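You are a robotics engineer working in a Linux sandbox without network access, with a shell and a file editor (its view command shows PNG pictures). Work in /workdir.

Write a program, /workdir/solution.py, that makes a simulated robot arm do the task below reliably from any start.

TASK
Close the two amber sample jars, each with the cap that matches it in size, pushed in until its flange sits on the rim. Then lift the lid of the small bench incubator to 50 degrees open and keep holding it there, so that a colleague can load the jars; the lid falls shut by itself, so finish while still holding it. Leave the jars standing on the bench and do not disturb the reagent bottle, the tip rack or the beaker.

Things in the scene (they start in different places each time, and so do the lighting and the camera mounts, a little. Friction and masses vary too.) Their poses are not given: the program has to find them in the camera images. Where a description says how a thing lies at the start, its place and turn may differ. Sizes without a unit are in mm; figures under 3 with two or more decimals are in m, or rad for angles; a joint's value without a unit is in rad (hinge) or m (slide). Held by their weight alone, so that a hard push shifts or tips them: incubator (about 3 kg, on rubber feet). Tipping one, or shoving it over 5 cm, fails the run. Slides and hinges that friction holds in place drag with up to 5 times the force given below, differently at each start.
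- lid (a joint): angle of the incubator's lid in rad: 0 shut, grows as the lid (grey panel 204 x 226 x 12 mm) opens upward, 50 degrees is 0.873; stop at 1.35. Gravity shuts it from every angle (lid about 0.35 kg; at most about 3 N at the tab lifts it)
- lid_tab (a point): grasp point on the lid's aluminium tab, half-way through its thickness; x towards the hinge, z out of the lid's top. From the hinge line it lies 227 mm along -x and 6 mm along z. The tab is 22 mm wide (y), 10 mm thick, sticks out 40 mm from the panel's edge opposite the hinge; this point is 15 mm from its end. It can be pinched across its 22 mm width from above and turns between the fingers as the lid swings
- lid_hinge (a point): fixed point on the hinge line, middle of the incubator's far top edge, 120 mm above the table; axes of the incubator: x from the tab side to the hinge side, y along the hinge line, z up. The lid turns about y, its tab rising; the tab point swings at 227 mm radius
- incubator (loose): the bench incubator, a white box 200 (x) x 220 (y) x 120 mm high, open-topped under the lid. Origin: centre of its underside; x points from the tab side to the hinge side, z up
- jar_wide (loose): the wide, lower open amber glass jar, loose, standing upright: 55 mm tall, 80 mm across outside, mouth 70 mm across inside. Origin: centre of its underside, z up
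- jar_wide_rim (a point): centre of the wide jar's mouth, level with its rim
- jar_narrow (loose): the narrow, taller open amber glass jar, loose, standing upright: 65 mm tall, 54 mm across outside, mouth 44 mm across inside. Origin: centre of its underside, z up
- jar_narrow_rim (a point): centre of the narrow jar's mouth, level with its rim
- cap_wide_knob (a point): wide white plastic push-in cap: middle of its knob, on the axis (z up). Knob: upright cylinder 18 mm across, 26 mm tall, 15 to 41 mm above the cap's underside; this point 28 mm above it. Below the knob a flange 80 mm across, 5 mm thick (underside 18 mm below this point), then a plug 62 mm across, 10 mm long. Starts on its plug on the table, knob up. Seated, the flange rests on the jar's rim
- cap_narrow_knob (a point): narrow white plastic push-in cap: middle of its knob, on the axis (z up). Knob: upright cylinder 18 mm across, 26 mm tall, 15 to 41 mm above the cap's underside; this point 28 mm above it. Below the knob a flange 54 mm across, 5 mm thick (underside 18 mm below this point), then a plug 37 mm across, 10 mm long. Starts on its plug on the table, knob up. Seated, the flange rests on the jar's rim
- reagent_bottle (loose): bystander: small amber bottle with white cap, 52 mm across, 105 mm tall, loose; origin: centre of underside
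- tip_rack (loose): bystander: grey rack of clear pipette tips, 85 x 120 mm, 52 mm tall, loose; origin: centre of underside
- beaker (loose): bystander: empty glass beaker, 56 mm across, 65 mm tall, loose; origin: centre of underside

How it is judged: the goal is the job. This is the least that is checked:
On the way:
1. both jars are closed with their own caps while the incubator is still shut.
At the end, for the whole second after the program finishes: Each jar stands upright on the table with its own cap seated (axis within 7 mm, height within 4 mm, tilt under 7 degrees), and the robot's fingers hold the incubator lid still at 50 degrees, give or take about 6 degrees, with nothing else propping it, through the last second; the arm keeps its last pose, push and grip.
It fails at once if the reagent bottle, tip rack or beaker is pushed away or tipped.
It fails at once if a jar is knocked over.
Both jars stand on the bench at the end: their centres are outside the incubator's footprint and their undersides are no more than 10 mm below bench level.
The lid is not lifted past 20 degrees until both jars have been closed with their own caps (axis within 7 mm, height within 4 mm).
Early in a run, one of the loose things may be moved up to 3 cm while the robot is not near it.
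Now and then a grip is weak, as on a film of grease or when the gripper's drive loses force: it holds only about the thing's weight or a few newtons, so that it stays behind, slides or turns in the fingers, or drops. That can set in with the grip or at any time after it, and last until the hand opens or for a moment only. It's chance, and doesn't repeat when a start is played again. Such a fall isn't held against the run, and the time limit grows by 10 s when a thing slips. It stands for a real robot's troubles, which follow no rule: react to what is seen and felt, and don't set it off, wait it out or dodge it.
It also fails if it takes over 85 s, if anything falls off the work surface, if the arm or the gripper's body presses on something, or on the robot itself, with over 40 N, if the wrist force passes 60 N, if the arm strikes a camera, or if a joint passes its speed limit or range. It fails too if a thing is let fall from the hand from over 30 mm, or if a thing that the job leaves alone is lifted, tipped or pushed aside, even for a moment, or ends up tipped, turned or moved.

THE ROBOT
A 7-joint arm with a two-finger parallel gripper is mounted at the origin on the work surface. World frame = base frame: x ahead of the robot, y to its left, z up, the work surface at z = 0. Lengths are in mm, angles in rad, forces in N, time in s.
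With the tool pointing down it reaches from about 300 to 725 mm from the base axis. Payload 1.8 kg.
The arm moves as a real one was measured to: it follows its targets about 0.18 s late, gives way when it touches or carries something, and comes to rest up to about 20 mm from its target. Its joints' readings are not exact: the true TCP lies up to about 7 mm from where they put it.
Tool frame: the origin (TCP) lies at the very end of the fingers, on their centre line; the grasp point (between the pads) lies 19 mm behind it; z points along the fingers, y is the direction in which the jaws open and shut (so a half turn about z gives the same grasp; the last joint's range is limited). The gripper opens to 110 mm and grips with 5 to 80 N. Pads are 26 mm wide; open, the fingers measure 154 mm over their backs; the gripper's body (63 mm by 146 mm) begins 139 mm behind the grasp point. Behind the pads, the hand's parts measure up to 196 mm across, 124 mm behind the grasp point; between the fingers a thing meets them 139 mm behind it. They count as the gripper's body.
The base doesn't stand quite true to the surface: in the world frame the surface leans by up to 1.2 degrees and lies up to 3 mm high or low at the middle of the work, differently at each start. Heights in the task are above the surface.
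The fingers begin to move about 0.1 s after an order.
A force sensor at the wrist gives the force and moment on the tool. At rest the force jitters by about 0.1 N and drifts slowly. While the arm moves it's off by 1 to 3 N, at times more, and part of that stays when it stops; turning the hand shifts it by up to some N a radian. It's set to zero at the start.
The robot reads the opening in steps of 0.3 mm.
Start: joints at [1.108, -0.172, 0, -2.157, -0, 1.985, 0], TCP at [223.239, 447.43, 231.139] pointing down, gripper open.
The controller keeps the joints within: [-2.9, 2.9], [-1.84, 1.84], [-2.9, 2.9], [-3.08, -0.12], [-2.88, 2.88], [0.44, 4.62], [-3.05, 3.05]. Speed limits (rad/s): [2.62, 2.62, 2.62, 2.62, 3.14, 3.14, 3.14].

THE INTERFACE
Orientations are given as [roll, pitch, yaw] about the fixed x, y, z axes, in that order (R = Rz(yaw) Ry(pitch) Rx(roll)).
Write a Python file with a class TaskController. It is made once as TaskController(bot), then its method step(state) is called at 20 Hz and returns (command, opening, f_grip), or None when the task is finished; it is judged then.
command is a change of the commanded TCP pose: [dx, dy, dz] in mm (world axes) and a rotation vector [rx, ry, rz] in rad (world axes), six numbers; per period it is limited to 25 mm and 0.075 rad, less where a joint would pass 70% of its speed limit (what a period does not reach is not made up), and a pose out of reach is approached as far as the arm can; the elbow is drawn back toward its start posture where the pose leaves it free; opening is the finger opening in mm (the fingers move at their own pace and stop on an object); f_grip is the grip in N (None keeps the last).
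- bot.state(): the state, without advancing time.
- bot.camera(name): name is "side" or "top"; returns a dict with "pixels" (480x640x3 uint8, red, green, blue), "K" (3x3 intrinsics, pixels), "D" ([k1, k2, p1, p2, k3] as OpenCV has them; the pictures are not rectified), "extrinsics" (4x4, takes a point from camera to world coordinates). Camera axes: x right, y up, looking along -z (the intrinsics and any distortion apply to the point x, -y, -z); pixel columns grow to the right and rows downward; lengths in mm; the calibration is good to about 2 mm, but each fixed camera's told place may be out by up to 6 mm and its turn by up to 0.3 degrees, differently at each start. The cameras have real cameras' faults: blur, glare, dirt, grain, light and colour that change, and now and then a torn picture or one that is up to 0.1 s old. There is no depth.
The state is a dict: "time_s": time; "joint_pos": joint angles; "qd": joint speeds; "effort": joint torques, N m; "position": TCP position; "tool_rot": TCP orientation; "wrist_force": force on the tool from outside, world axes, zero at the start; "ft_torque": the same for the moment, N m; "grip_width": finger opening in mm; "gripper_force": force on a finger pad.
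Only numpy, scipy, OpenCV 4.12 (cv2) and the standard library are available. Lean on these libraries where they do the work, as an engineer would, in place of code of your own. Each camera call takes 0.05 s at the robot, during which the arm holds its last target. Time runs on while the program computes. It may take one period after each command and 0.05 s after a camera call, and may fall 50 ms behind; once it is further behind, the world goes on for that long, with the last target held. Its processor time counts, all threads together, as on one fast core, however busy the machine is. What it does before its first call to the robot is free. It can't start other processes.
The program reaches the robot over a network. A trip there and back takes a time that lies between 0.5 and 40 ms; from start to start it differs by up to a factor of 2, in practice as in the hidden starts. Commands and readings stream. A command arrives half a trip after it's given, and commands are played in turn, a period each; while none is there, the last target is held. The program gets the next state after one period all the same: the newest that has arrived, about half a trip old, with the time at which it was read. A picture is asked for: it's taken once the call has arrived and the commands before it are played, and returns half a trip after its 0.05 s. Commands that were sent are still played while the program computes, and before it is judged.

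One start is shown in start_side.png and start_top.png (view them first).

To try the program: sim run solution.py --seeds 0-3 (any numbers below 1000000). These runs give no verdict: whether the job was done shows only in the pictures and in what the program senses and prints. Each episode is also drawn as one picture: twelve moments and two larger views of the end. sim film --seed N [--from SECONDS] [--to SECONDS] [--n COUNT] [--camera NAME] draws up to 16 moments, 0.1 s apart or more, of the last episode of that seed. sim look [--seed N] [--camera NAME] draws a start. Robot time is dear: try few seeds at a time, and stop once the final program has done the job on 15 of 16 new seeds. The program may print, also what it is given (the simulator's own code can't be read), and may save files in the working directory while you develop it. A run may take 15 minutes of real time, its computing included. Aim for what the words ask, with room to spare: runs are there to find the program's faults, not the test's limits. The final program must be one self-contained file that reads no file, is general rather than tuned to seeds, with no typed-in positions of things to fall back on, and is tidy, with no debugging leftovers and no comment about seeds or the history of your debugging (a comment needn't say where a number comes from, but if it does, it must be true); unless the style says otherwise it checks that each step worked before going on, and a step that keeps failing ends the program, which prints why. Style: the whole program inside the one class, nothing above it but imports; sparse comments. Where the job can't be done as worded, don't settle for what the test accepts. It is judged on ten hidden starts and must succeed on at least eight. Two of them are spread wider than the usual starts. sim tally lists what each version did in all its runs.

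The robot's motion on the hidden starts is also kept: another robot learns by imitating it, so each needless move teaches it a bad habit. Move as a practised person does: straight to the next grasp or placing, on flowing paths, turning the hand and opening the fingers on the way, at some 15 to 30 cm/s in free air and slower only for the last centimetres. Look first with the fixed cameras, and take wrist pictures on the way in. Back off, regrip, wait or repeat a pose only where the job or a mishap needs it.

View /workdir/start_side.png

View /workdir/start_top.png

```bash
cd /workdir; ls -la; sim --help; sim run --help; sim look --help; sim film --help; nproc; python3 -V
```

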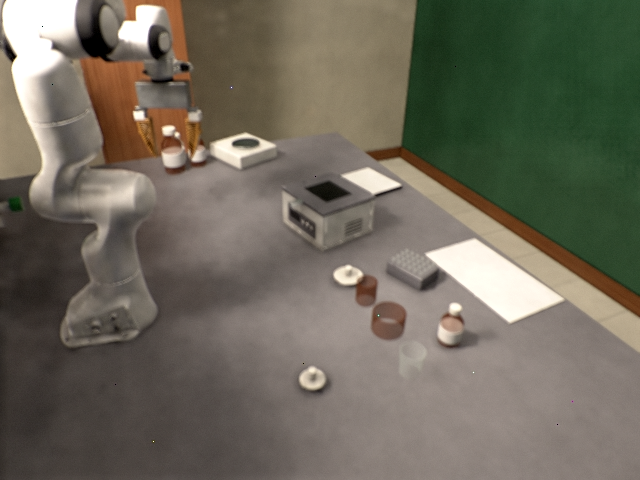

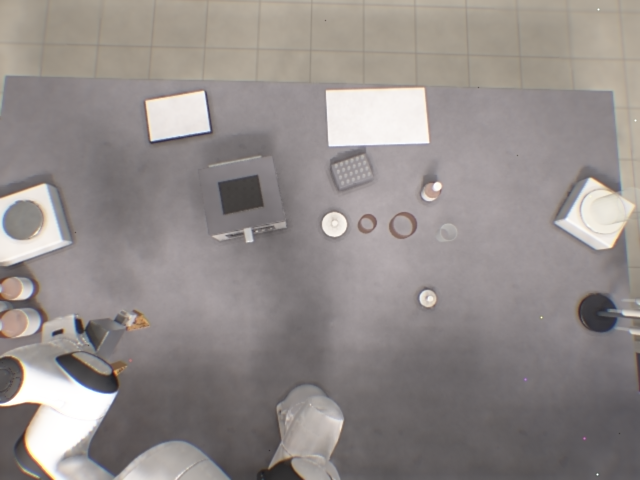

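```text
total 676
drwxr-xr-x  3 agent agent   4096 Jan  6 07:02 .
drwxr-xr-x 23 root  root    4096 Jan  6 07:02 ..
drwxr-xr-x  2 agent agent   4096 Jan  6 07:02 pics
-rw-r--r--  1 agent agent 401703 Jan  1  1970 start_side.png
-rw-r--r--  1 agent agent 273728 Jan  1  1970 start_top.png
usage: sim [-h] {run,look,film,tally} ...

positional arguments:
  {run,look,film,tally}

options:
  -h, --help            show this help message and exit
usage: sim run [-h] [--seeds SEEDS] [--film] program

positional arguments:
  program

options:
  -h, --help     show this help message and exit
  --seeds SEEDS
  --film
usage: sim look [-h] [--seed SEED] [--camera CAMERA]

options:
  -h, --help       show this help message and exit
  --seed SEED
  --camera CAMERA
usage: sim film [-h] [--seed SEED] [--from START] [--to STOP] [--n N]
                [--camera CAMERA]

options:
  -h, --help       show this help message and exit
  --seed SEED
  --from START
  --to STOP
  --n N
  --camera CAMERA
4
Python 3.13.15
```

```bash
cd /workdir; mkdir -p data; cat > cap.py <<'E'
import numpy as np, pickle, time, os
class TaskController:
    def __init__(s, bot):
        s.bot=bot
    def step(s, st):
        d={'st':st,'top':[],'side':[]}
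        for i in range(4):
            for c in ('top','side'):
                d[c].append(s.bot.camera(c))
        n=len(os.listdir('/workdir/data'))
        pickle.dump(d,open('/workdir/data/%d_%d.pkl'%(time.time()*1000,n),'wb'))
        print(st); print({k:v for k,v in d['top'][0].items() if k!='pixels'});print({k:v for k,v in d['side'][0].items() if k!='pixels'})
        return None
E
time sim run cap.py --seeds 0-1; ls data pics; sim look --seed 2; sim tally
```

```text
seed 0: ran (1.72 s)
  peaks (forces smoothed over 0.04 s; joint_speed as a share of its limit): {'wrist_N': 0.05, 'joint_speed': 0.0}
  printed:
    {'time_s': 0.0, 'joint_pos': array([ 1.10799555e+00, -1.72672356e-01,  8.42790322e-06, -2.16173043e+00,
           -2.26588399e-08,  1.98515764e+00,  8.39715638e-06]), 'qd': array([-1.31817544e-03, -6.52545602e-04, -1.20418136e-03, -1.58058361e-04,
            7.92503936e-04,  1.62581442e-03, -4.30598532e-05]), 'effort': array([ -0.16533459, -27.50567879,  -0.33010804,  25.63823913,
             0.72521478,   2.76067179,   0.05690303]), 'position': array([222.34371403, 445.63937086, 229.25289866]), 'tool_rot': array([3.14159115, 0.00390044, 1.10799545]), 'wrist_force': array([0., 0., 0.]), 'ft_torque': array([-0.00260632, -0.00168586, -0.00392031]), 'gripper_force': 0.0, 'grip_width': 110.376}
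    {'K': array([[391.81,   0.  , 319.48],
           [  0.  , 391.29, 238.18],
           [  0.  ,   0.  ,   1.  ]]), 'D': array([-0.05131,  0.06301, -0.00028,  0.00131, -0.0217 ]), 'extrinsics': array([[-7.32015695e-03,  9.88570679e-01, -1.50580302e-01,
             3.63142702e+02],
           [-9.99930567e-01, -8.62698564e-03, -8.02718784e-03,
            -4.34104316e+01],
           [-9.23449664e-03,  1.50511086e-01,  9.88565191e-01,
             1.22999273e+03],
           [ 0.00000000e+00,  0.00000000e+00,  0.00000000e+00,
             1.00000000e+00]])}
    {'K': array([[463.11333333,   0.        , 319.70666667],
           [  0.        , 462.91333333, 245.06      ],
           [  0.        ,   0.        ,   1.        ]]), 'D': array([-7.390e-03, -5.318e-02, -5.800e-04,  2.000e-05,  3.621e-02]), 'extrinsics': array([[ 9.07792433e-01,  2.13249363e-01, -3.61161470e-01,
             8.88477643e+01],
           [-4.19413790e-01,  4.66127962e-01, -7.78984464e-01,
            -9.99734242e+02],
           [ 2.22951965e-03,  8.58632303e-01,  5.12587160e-01,
             7.36130160e+02],
           [ 0.00000000e+00,  0.00000000e+00,  0.00000000e+00,
             1.00000000e+00]])}
seed 1: ran (1.72 s)
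  peaks (forces smoothed over 0.04 s; joint_speed as a share of its limit): {'wrist_N': 0.04, 'joint_speed': 0.0}
  printed:
    {'time_s': 0.0, 'joint_pos': array([ 1.10800098e+00, -1.72646145e-01,  1.05082274e-06, -2.16171342e+00,
            1.37019962e-06,  1.98517986e+00, -2.38955455e-06]), 'qd': array([-0.00117932,  0.00024226,  0.00159949,  0.00143161,  0.00072961,
            0.00086063,  0.00079358]), 'effort': array([ -0.41884152, -26.94840606,  -0.62189384,  25.78051897,
             0.73551434,   2.82469443,   0.05584082]), 'position': array([222.34956434, 445.65023266, 229.24978376]), 'tool_rot': array([-3.14159157,  0.00388742,  1.10800385]), 'wrist_force': array([0., 0., 0.]), 'ft_torque': array([ 0.0038686 , -0.00885119,  0.00261871]), 'gripper_force': 0.0, 'grip_width': 110.376}
    {'K': array([[391.81,   0.  , 319.48],
           [  0.  , 391.29, 238.18],
           [  0.  ,   0.  ,   1.  ]]), 'D': array([-0.05131,  0.06301, -0.00028,  0.00131, -0.0217 ]), 'extrinsics': array([[-1.99926643e-02,  9.89486475e-01, -1.43236898e-01,
             3.65918932e+02],
           [-9.99797039e-01, -2.01424378e-02,  4.04482239e-04,
            -1.77746369e+01],
           [-2.48491061e-03,  1.43215913e-01,  9.89688349e-01,
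             1.25120189e+03],
           [ 0.00000000e+00,  0.00000000e+00,  0.00000000e+00,
             1.00000000e+00]])}
    {'K': array([[463.11333333,   0.        , 319.70666667],
           [  0.        , 462.91333333, 245.06      ],
           [  0.        ,   0.        ,   1.        ]]), 'D': array([-7.390e-03, -5.318e-02, -5.800e-04,  2.000e-05,  3.621e-02]), 'extrinsics': array([[ 8.99043435e-01,  2.64032603e-01, -3.49295986e-01,
             1.00794702e+02],
           [-4.36204959e-01,  4.70798290e-01, -7.66859963e-01,
            -9.76315798e+02],
           [-3.80280790e-02,  8.41805057e-01,  5.38440443e-01,
             7.66646776e+02],
           [ 0.00000000e+00,  0.00000000e+00,  0.00000000e+00,
             1.00000000e+00]])}
2 run
data:
1799218994773_0.pkl
1799218995403_1.pkl

pics:
picture: /workdir/pics/look_1.png
version 1, cap.py: 2 runs, on seeds 0-1; peak wrist force 0 N, highest fall 0 mm, largest shift of a thing to be left alone 0 mm
The program as it stands hasn't run.

real	0m11.913s
user	0m0.049s
sys	0m0.012s
```

```bash
cd /workdir; sed -i '/print(st)/d' cap.py; sim run cap.py --seeds 2-23 | grep -c ran; ls data; cat > common.py <<'E'
import pickle,glob,numpy as np,cv2
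def load():
    return [pickle.load(open(f,'rb')) for f in sorted(glob.glob('/workdir/data/*.pkl'))]
E
python3 -c "
from common import *
D=load()
for c in ('top','side'):
  for j in range(2):
    ims=[d[c][0]['pixels'][...,::-1] for d in D[12*j:12*j+12]]
    if c=='top': ims=[i[60:400,110:530] for i in ims]
    else: ims=[i[120:460,170:590] for i in ims]
    cv2.imwrite(f'm_{c}{j}.png',np.vstack([np.hstack(ims[4*k:4*k+4]) for k in range(3)]))
"
```

```text
22
1799218994773_0.pkl
1799218995403_1.pkl
1799219021554_2.pkl
1799219024559_3.pkl
1799219024891_4.pkl
1799219024951_5.pkl
1799219035444_6.pkl
1799219039071_7.pkl
1799219039090_8.pkl
1799219039456_9.pkl
1799219048549_10.pkl
1799219051755_11.pkl
1799219052807_12.pkl
1799219053759_13.pkl
1799219062646_14.pkl
1799219065138_15.pkl
1799219066226_16.pkl
1799219067313_17.pkl
1799219076556_18.pkl
1799219078777_19.pkl
1799219081386_20.pkl
1799219082007_21.pkl
1799219087602_22.pkl
1799219088866_23.pkl
```

View /workdir/m_top0.png

View /workdir/m_top1.png

View /workdir/m_side0.png

View /workdir/m_side1.png

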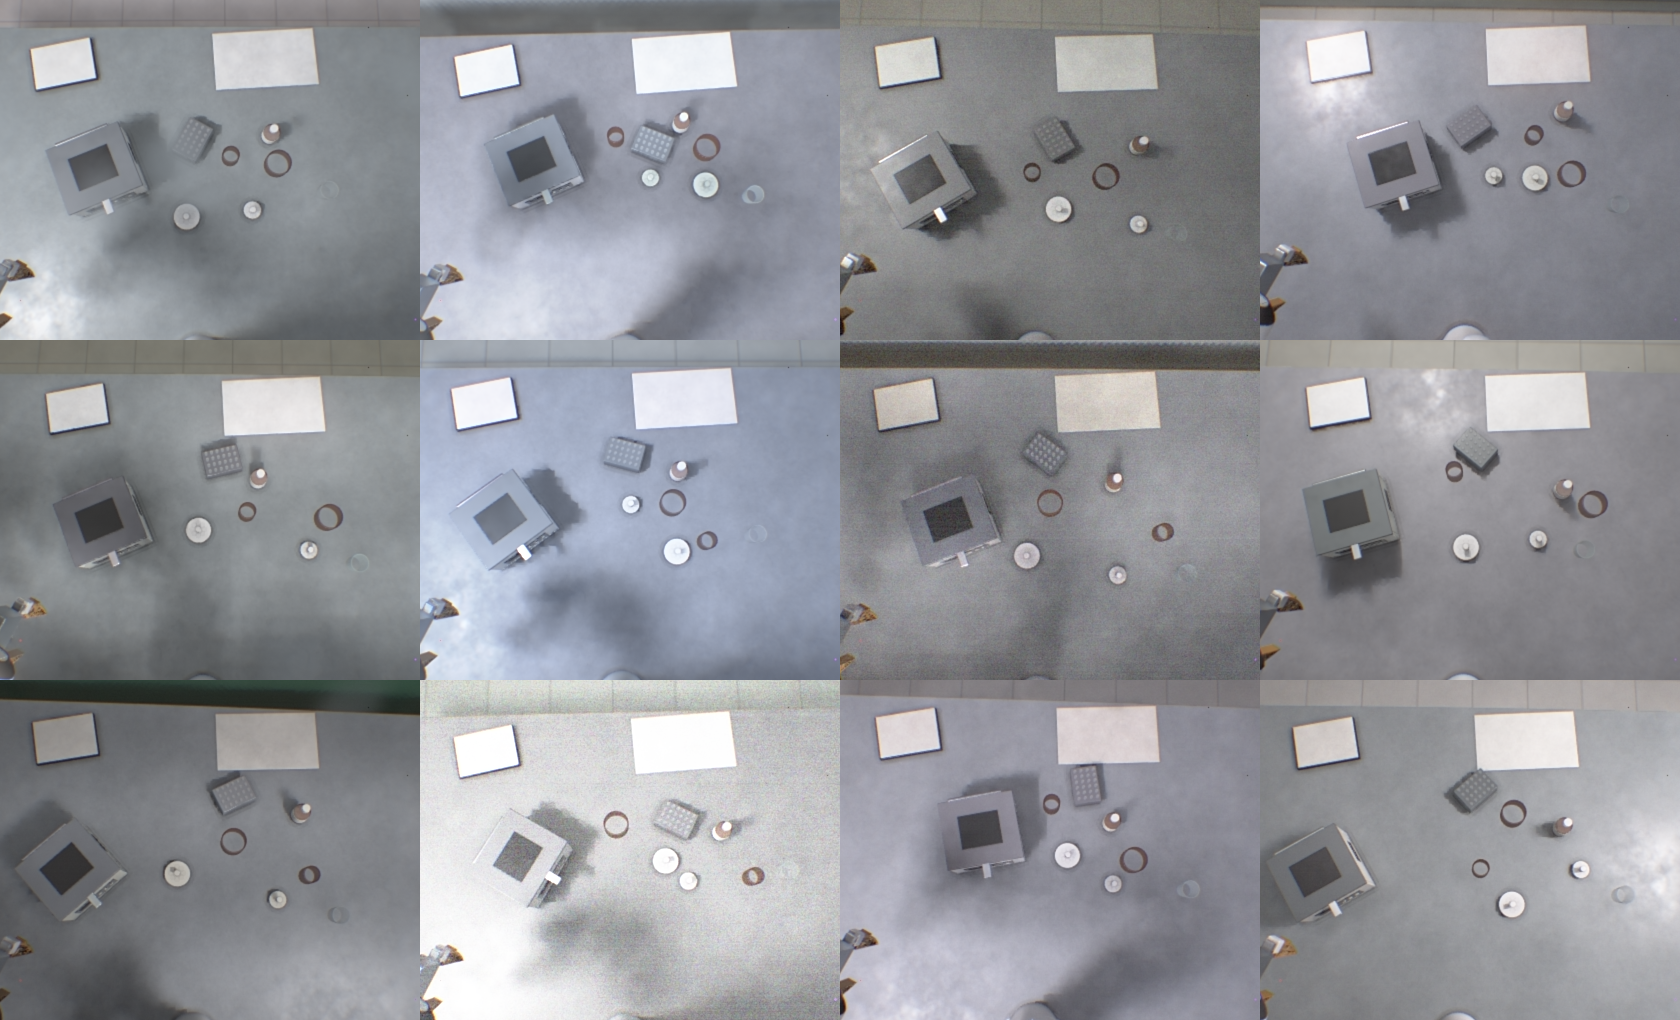

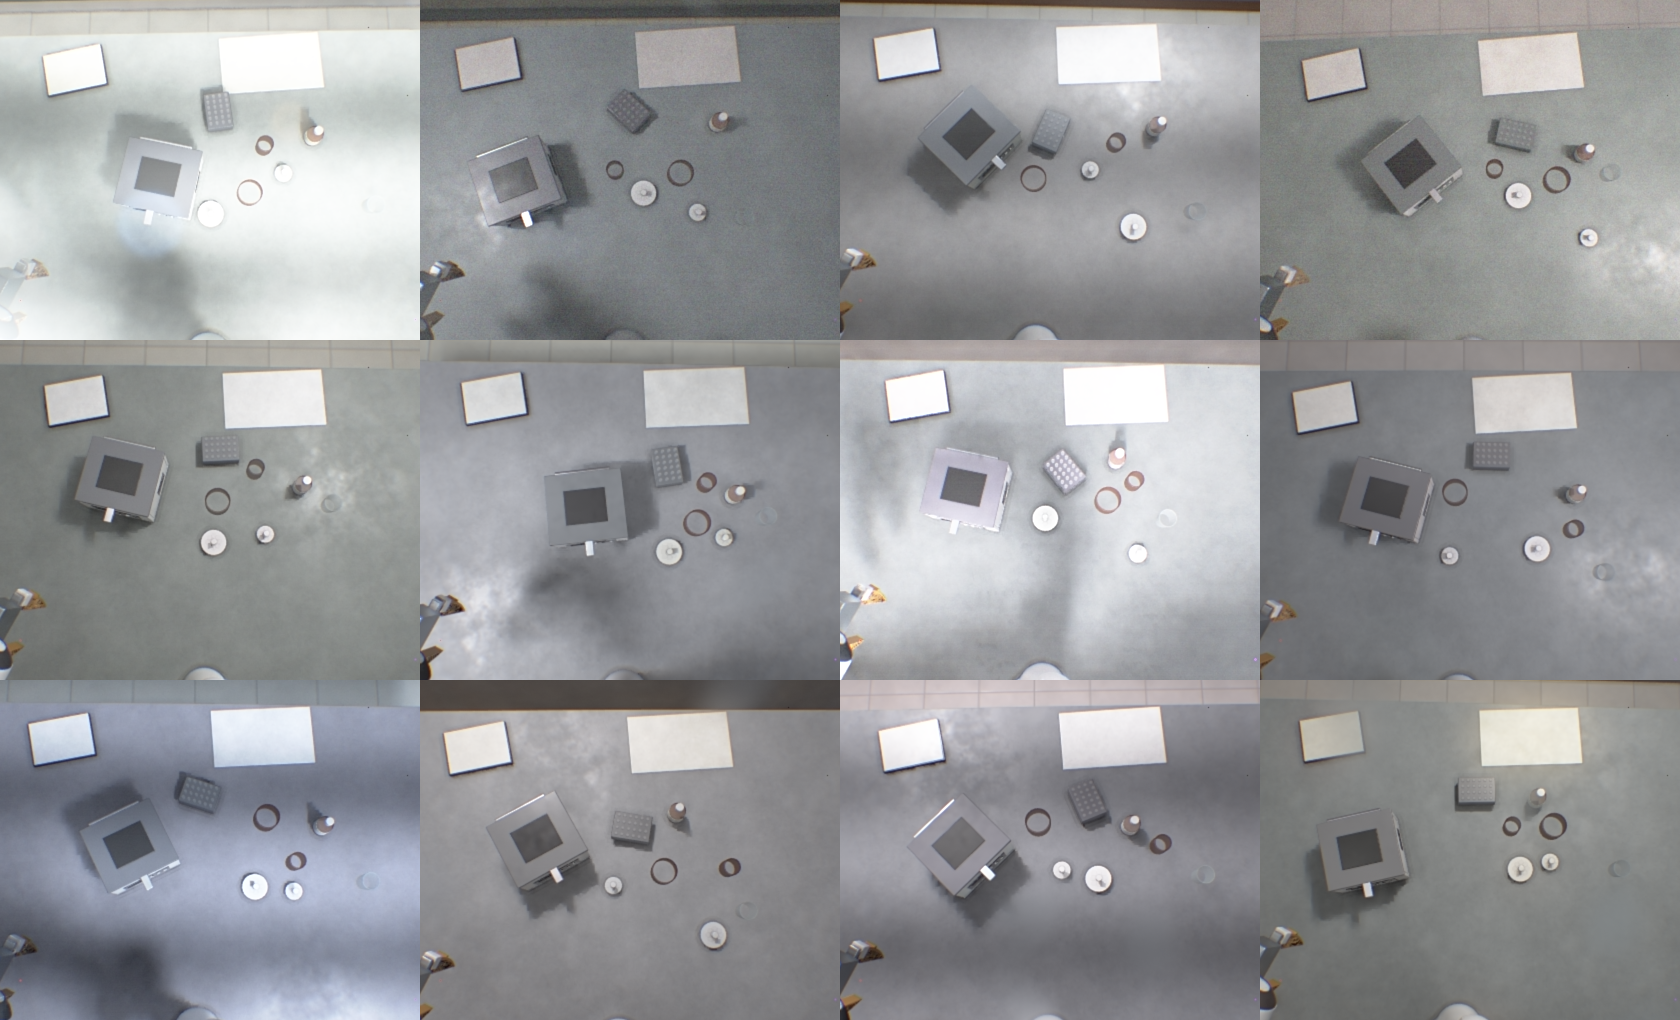

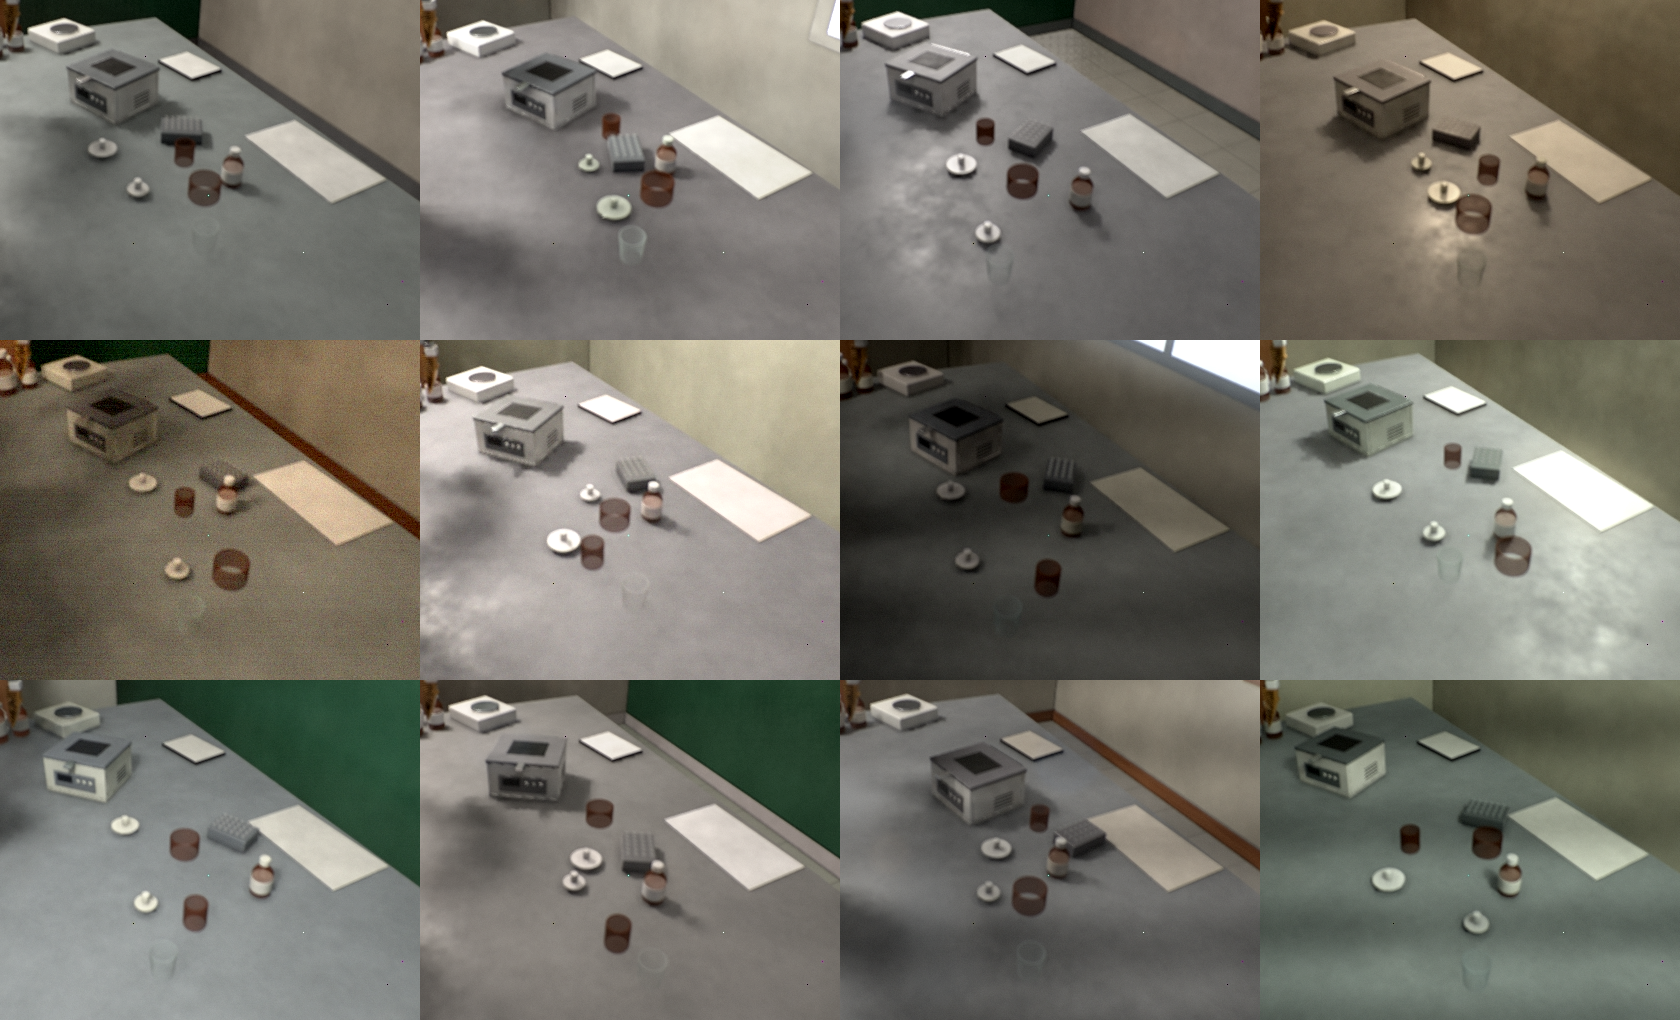

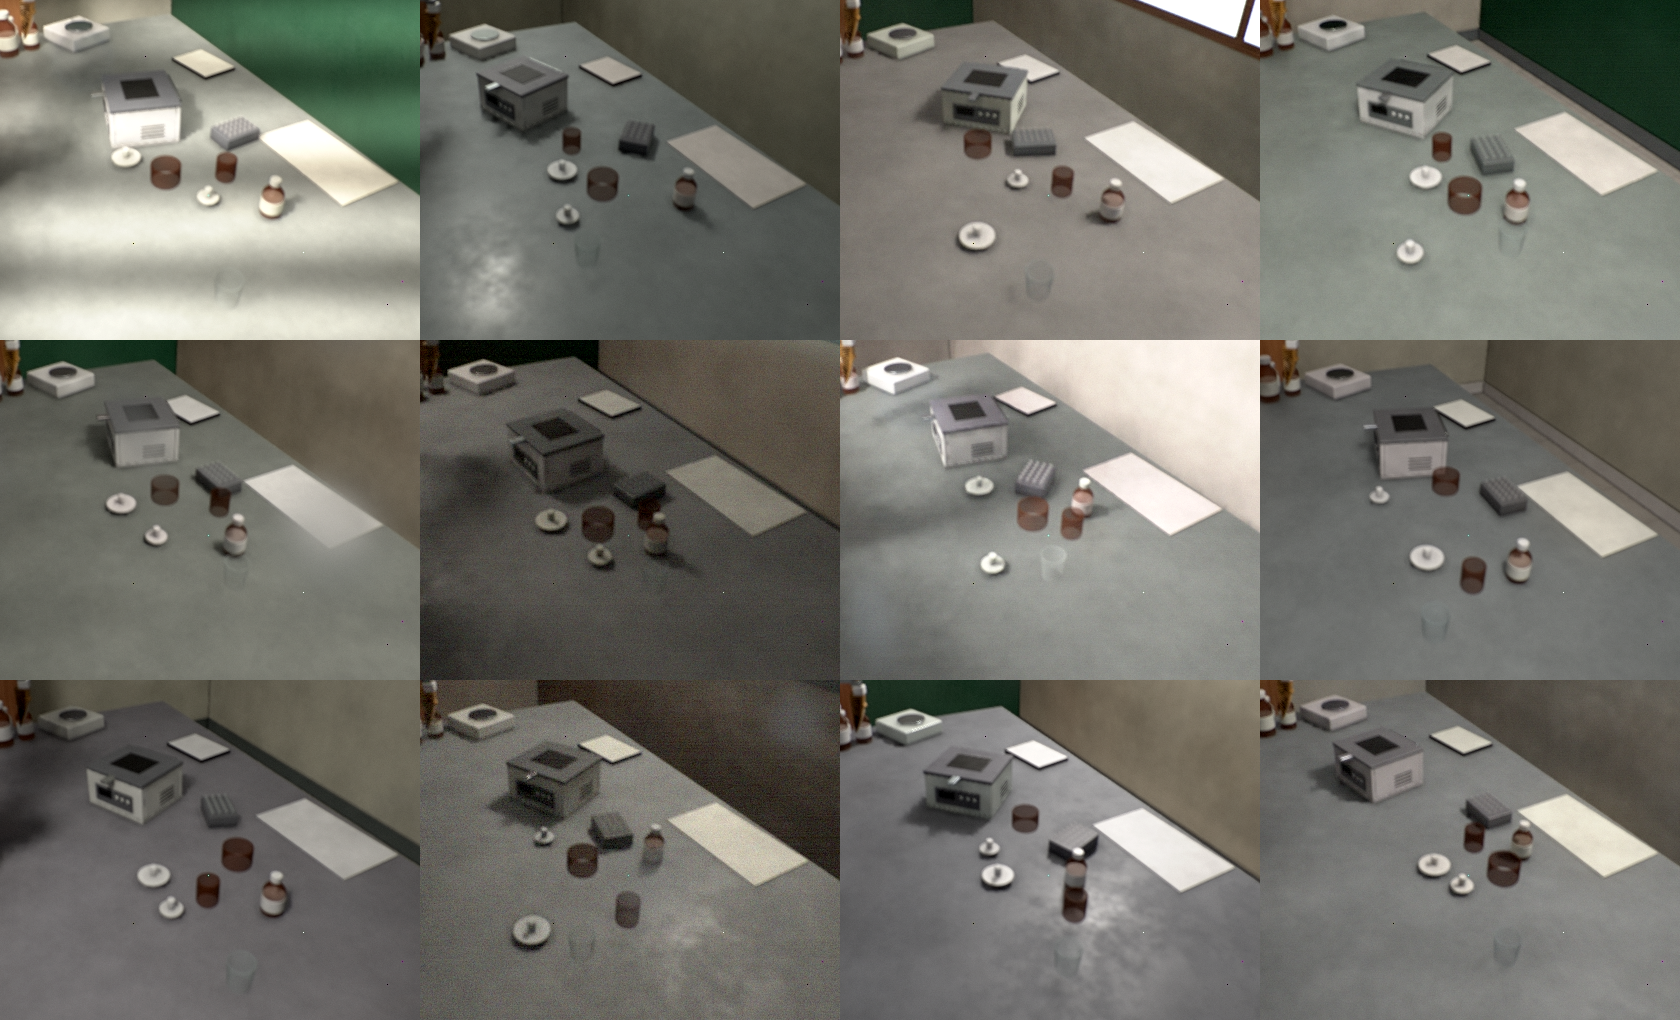

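```bash
cd /workdir; cat >> common.py <<'E'
def proj(c,P):
    E=c['extrinsics'];P=np.asarray(P,float)
    q=(P-E[:3,3])@E[:3,:3]
    x=q[...,0]/-q[...,2];y=q[...,1]/q[...,2]
    k1,k2,p1,p2,k3=c['D'];r=x*x+y*y;f=1+r*(k1+r*(k2+r*k3))
    K=c['K']
    return np.stack([K[0,0]*(x*f+2*p1*x*y+p2*(r+2*x*x))+K[0,2],K[1,1]*(y*f+p1*(r+2*y*y)+2*p2*x*y)+K[1,2]],-1)
def avg(d,c): return np.mean([k['pixels'] for k in d[c]],0).astype(np.float32)
def ortho(c,im,z,x0,x1,y0,y1,res):
    X,Y=np.meshgrid(np.arange(x1,x0,-res),np.arange(y1,y0,-res),indexing='ij')
    uv=proj(c,np.stack([X,Y,0*X+z],-1)).astype(np.float32)
    return cv2.remap(im,uv[...,0],uv[...,1],cv2.INTER_CUBIC)
E
python3 -c "
from common import *
D=load()
ims=[ortho(D[i]['top'][0],avg(D[i],'top'),15,280,800,-480,480,1.1) for i in (0,3,12,9,13,18)]
cv2.imwrite('z.png',np.vstack([np.hstack(ims[2*k:2*k+2]) for k in range(3)])[...,::-1])
ims=[cv2.resize(avg(D[i],'side')[150:400,230:490],None,fx=3.2,fy=3.2,interpolation=cv2.INTER_CUBIC) for i in (0,3,12,9)]
cv2.imwrite('z2.png',np.vstack([np.hstack(ims[2*k:2*k+2]) for k in range(2)])[...,::-1])
"
```

View /workdir/z.png

View /workdir/z2.png

```text
[ WARN:0@0.768] global loadsave.cpp:1063 imwrite_ Unsupported depth image for selected encoder is fallbacked to CV_8U.
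```

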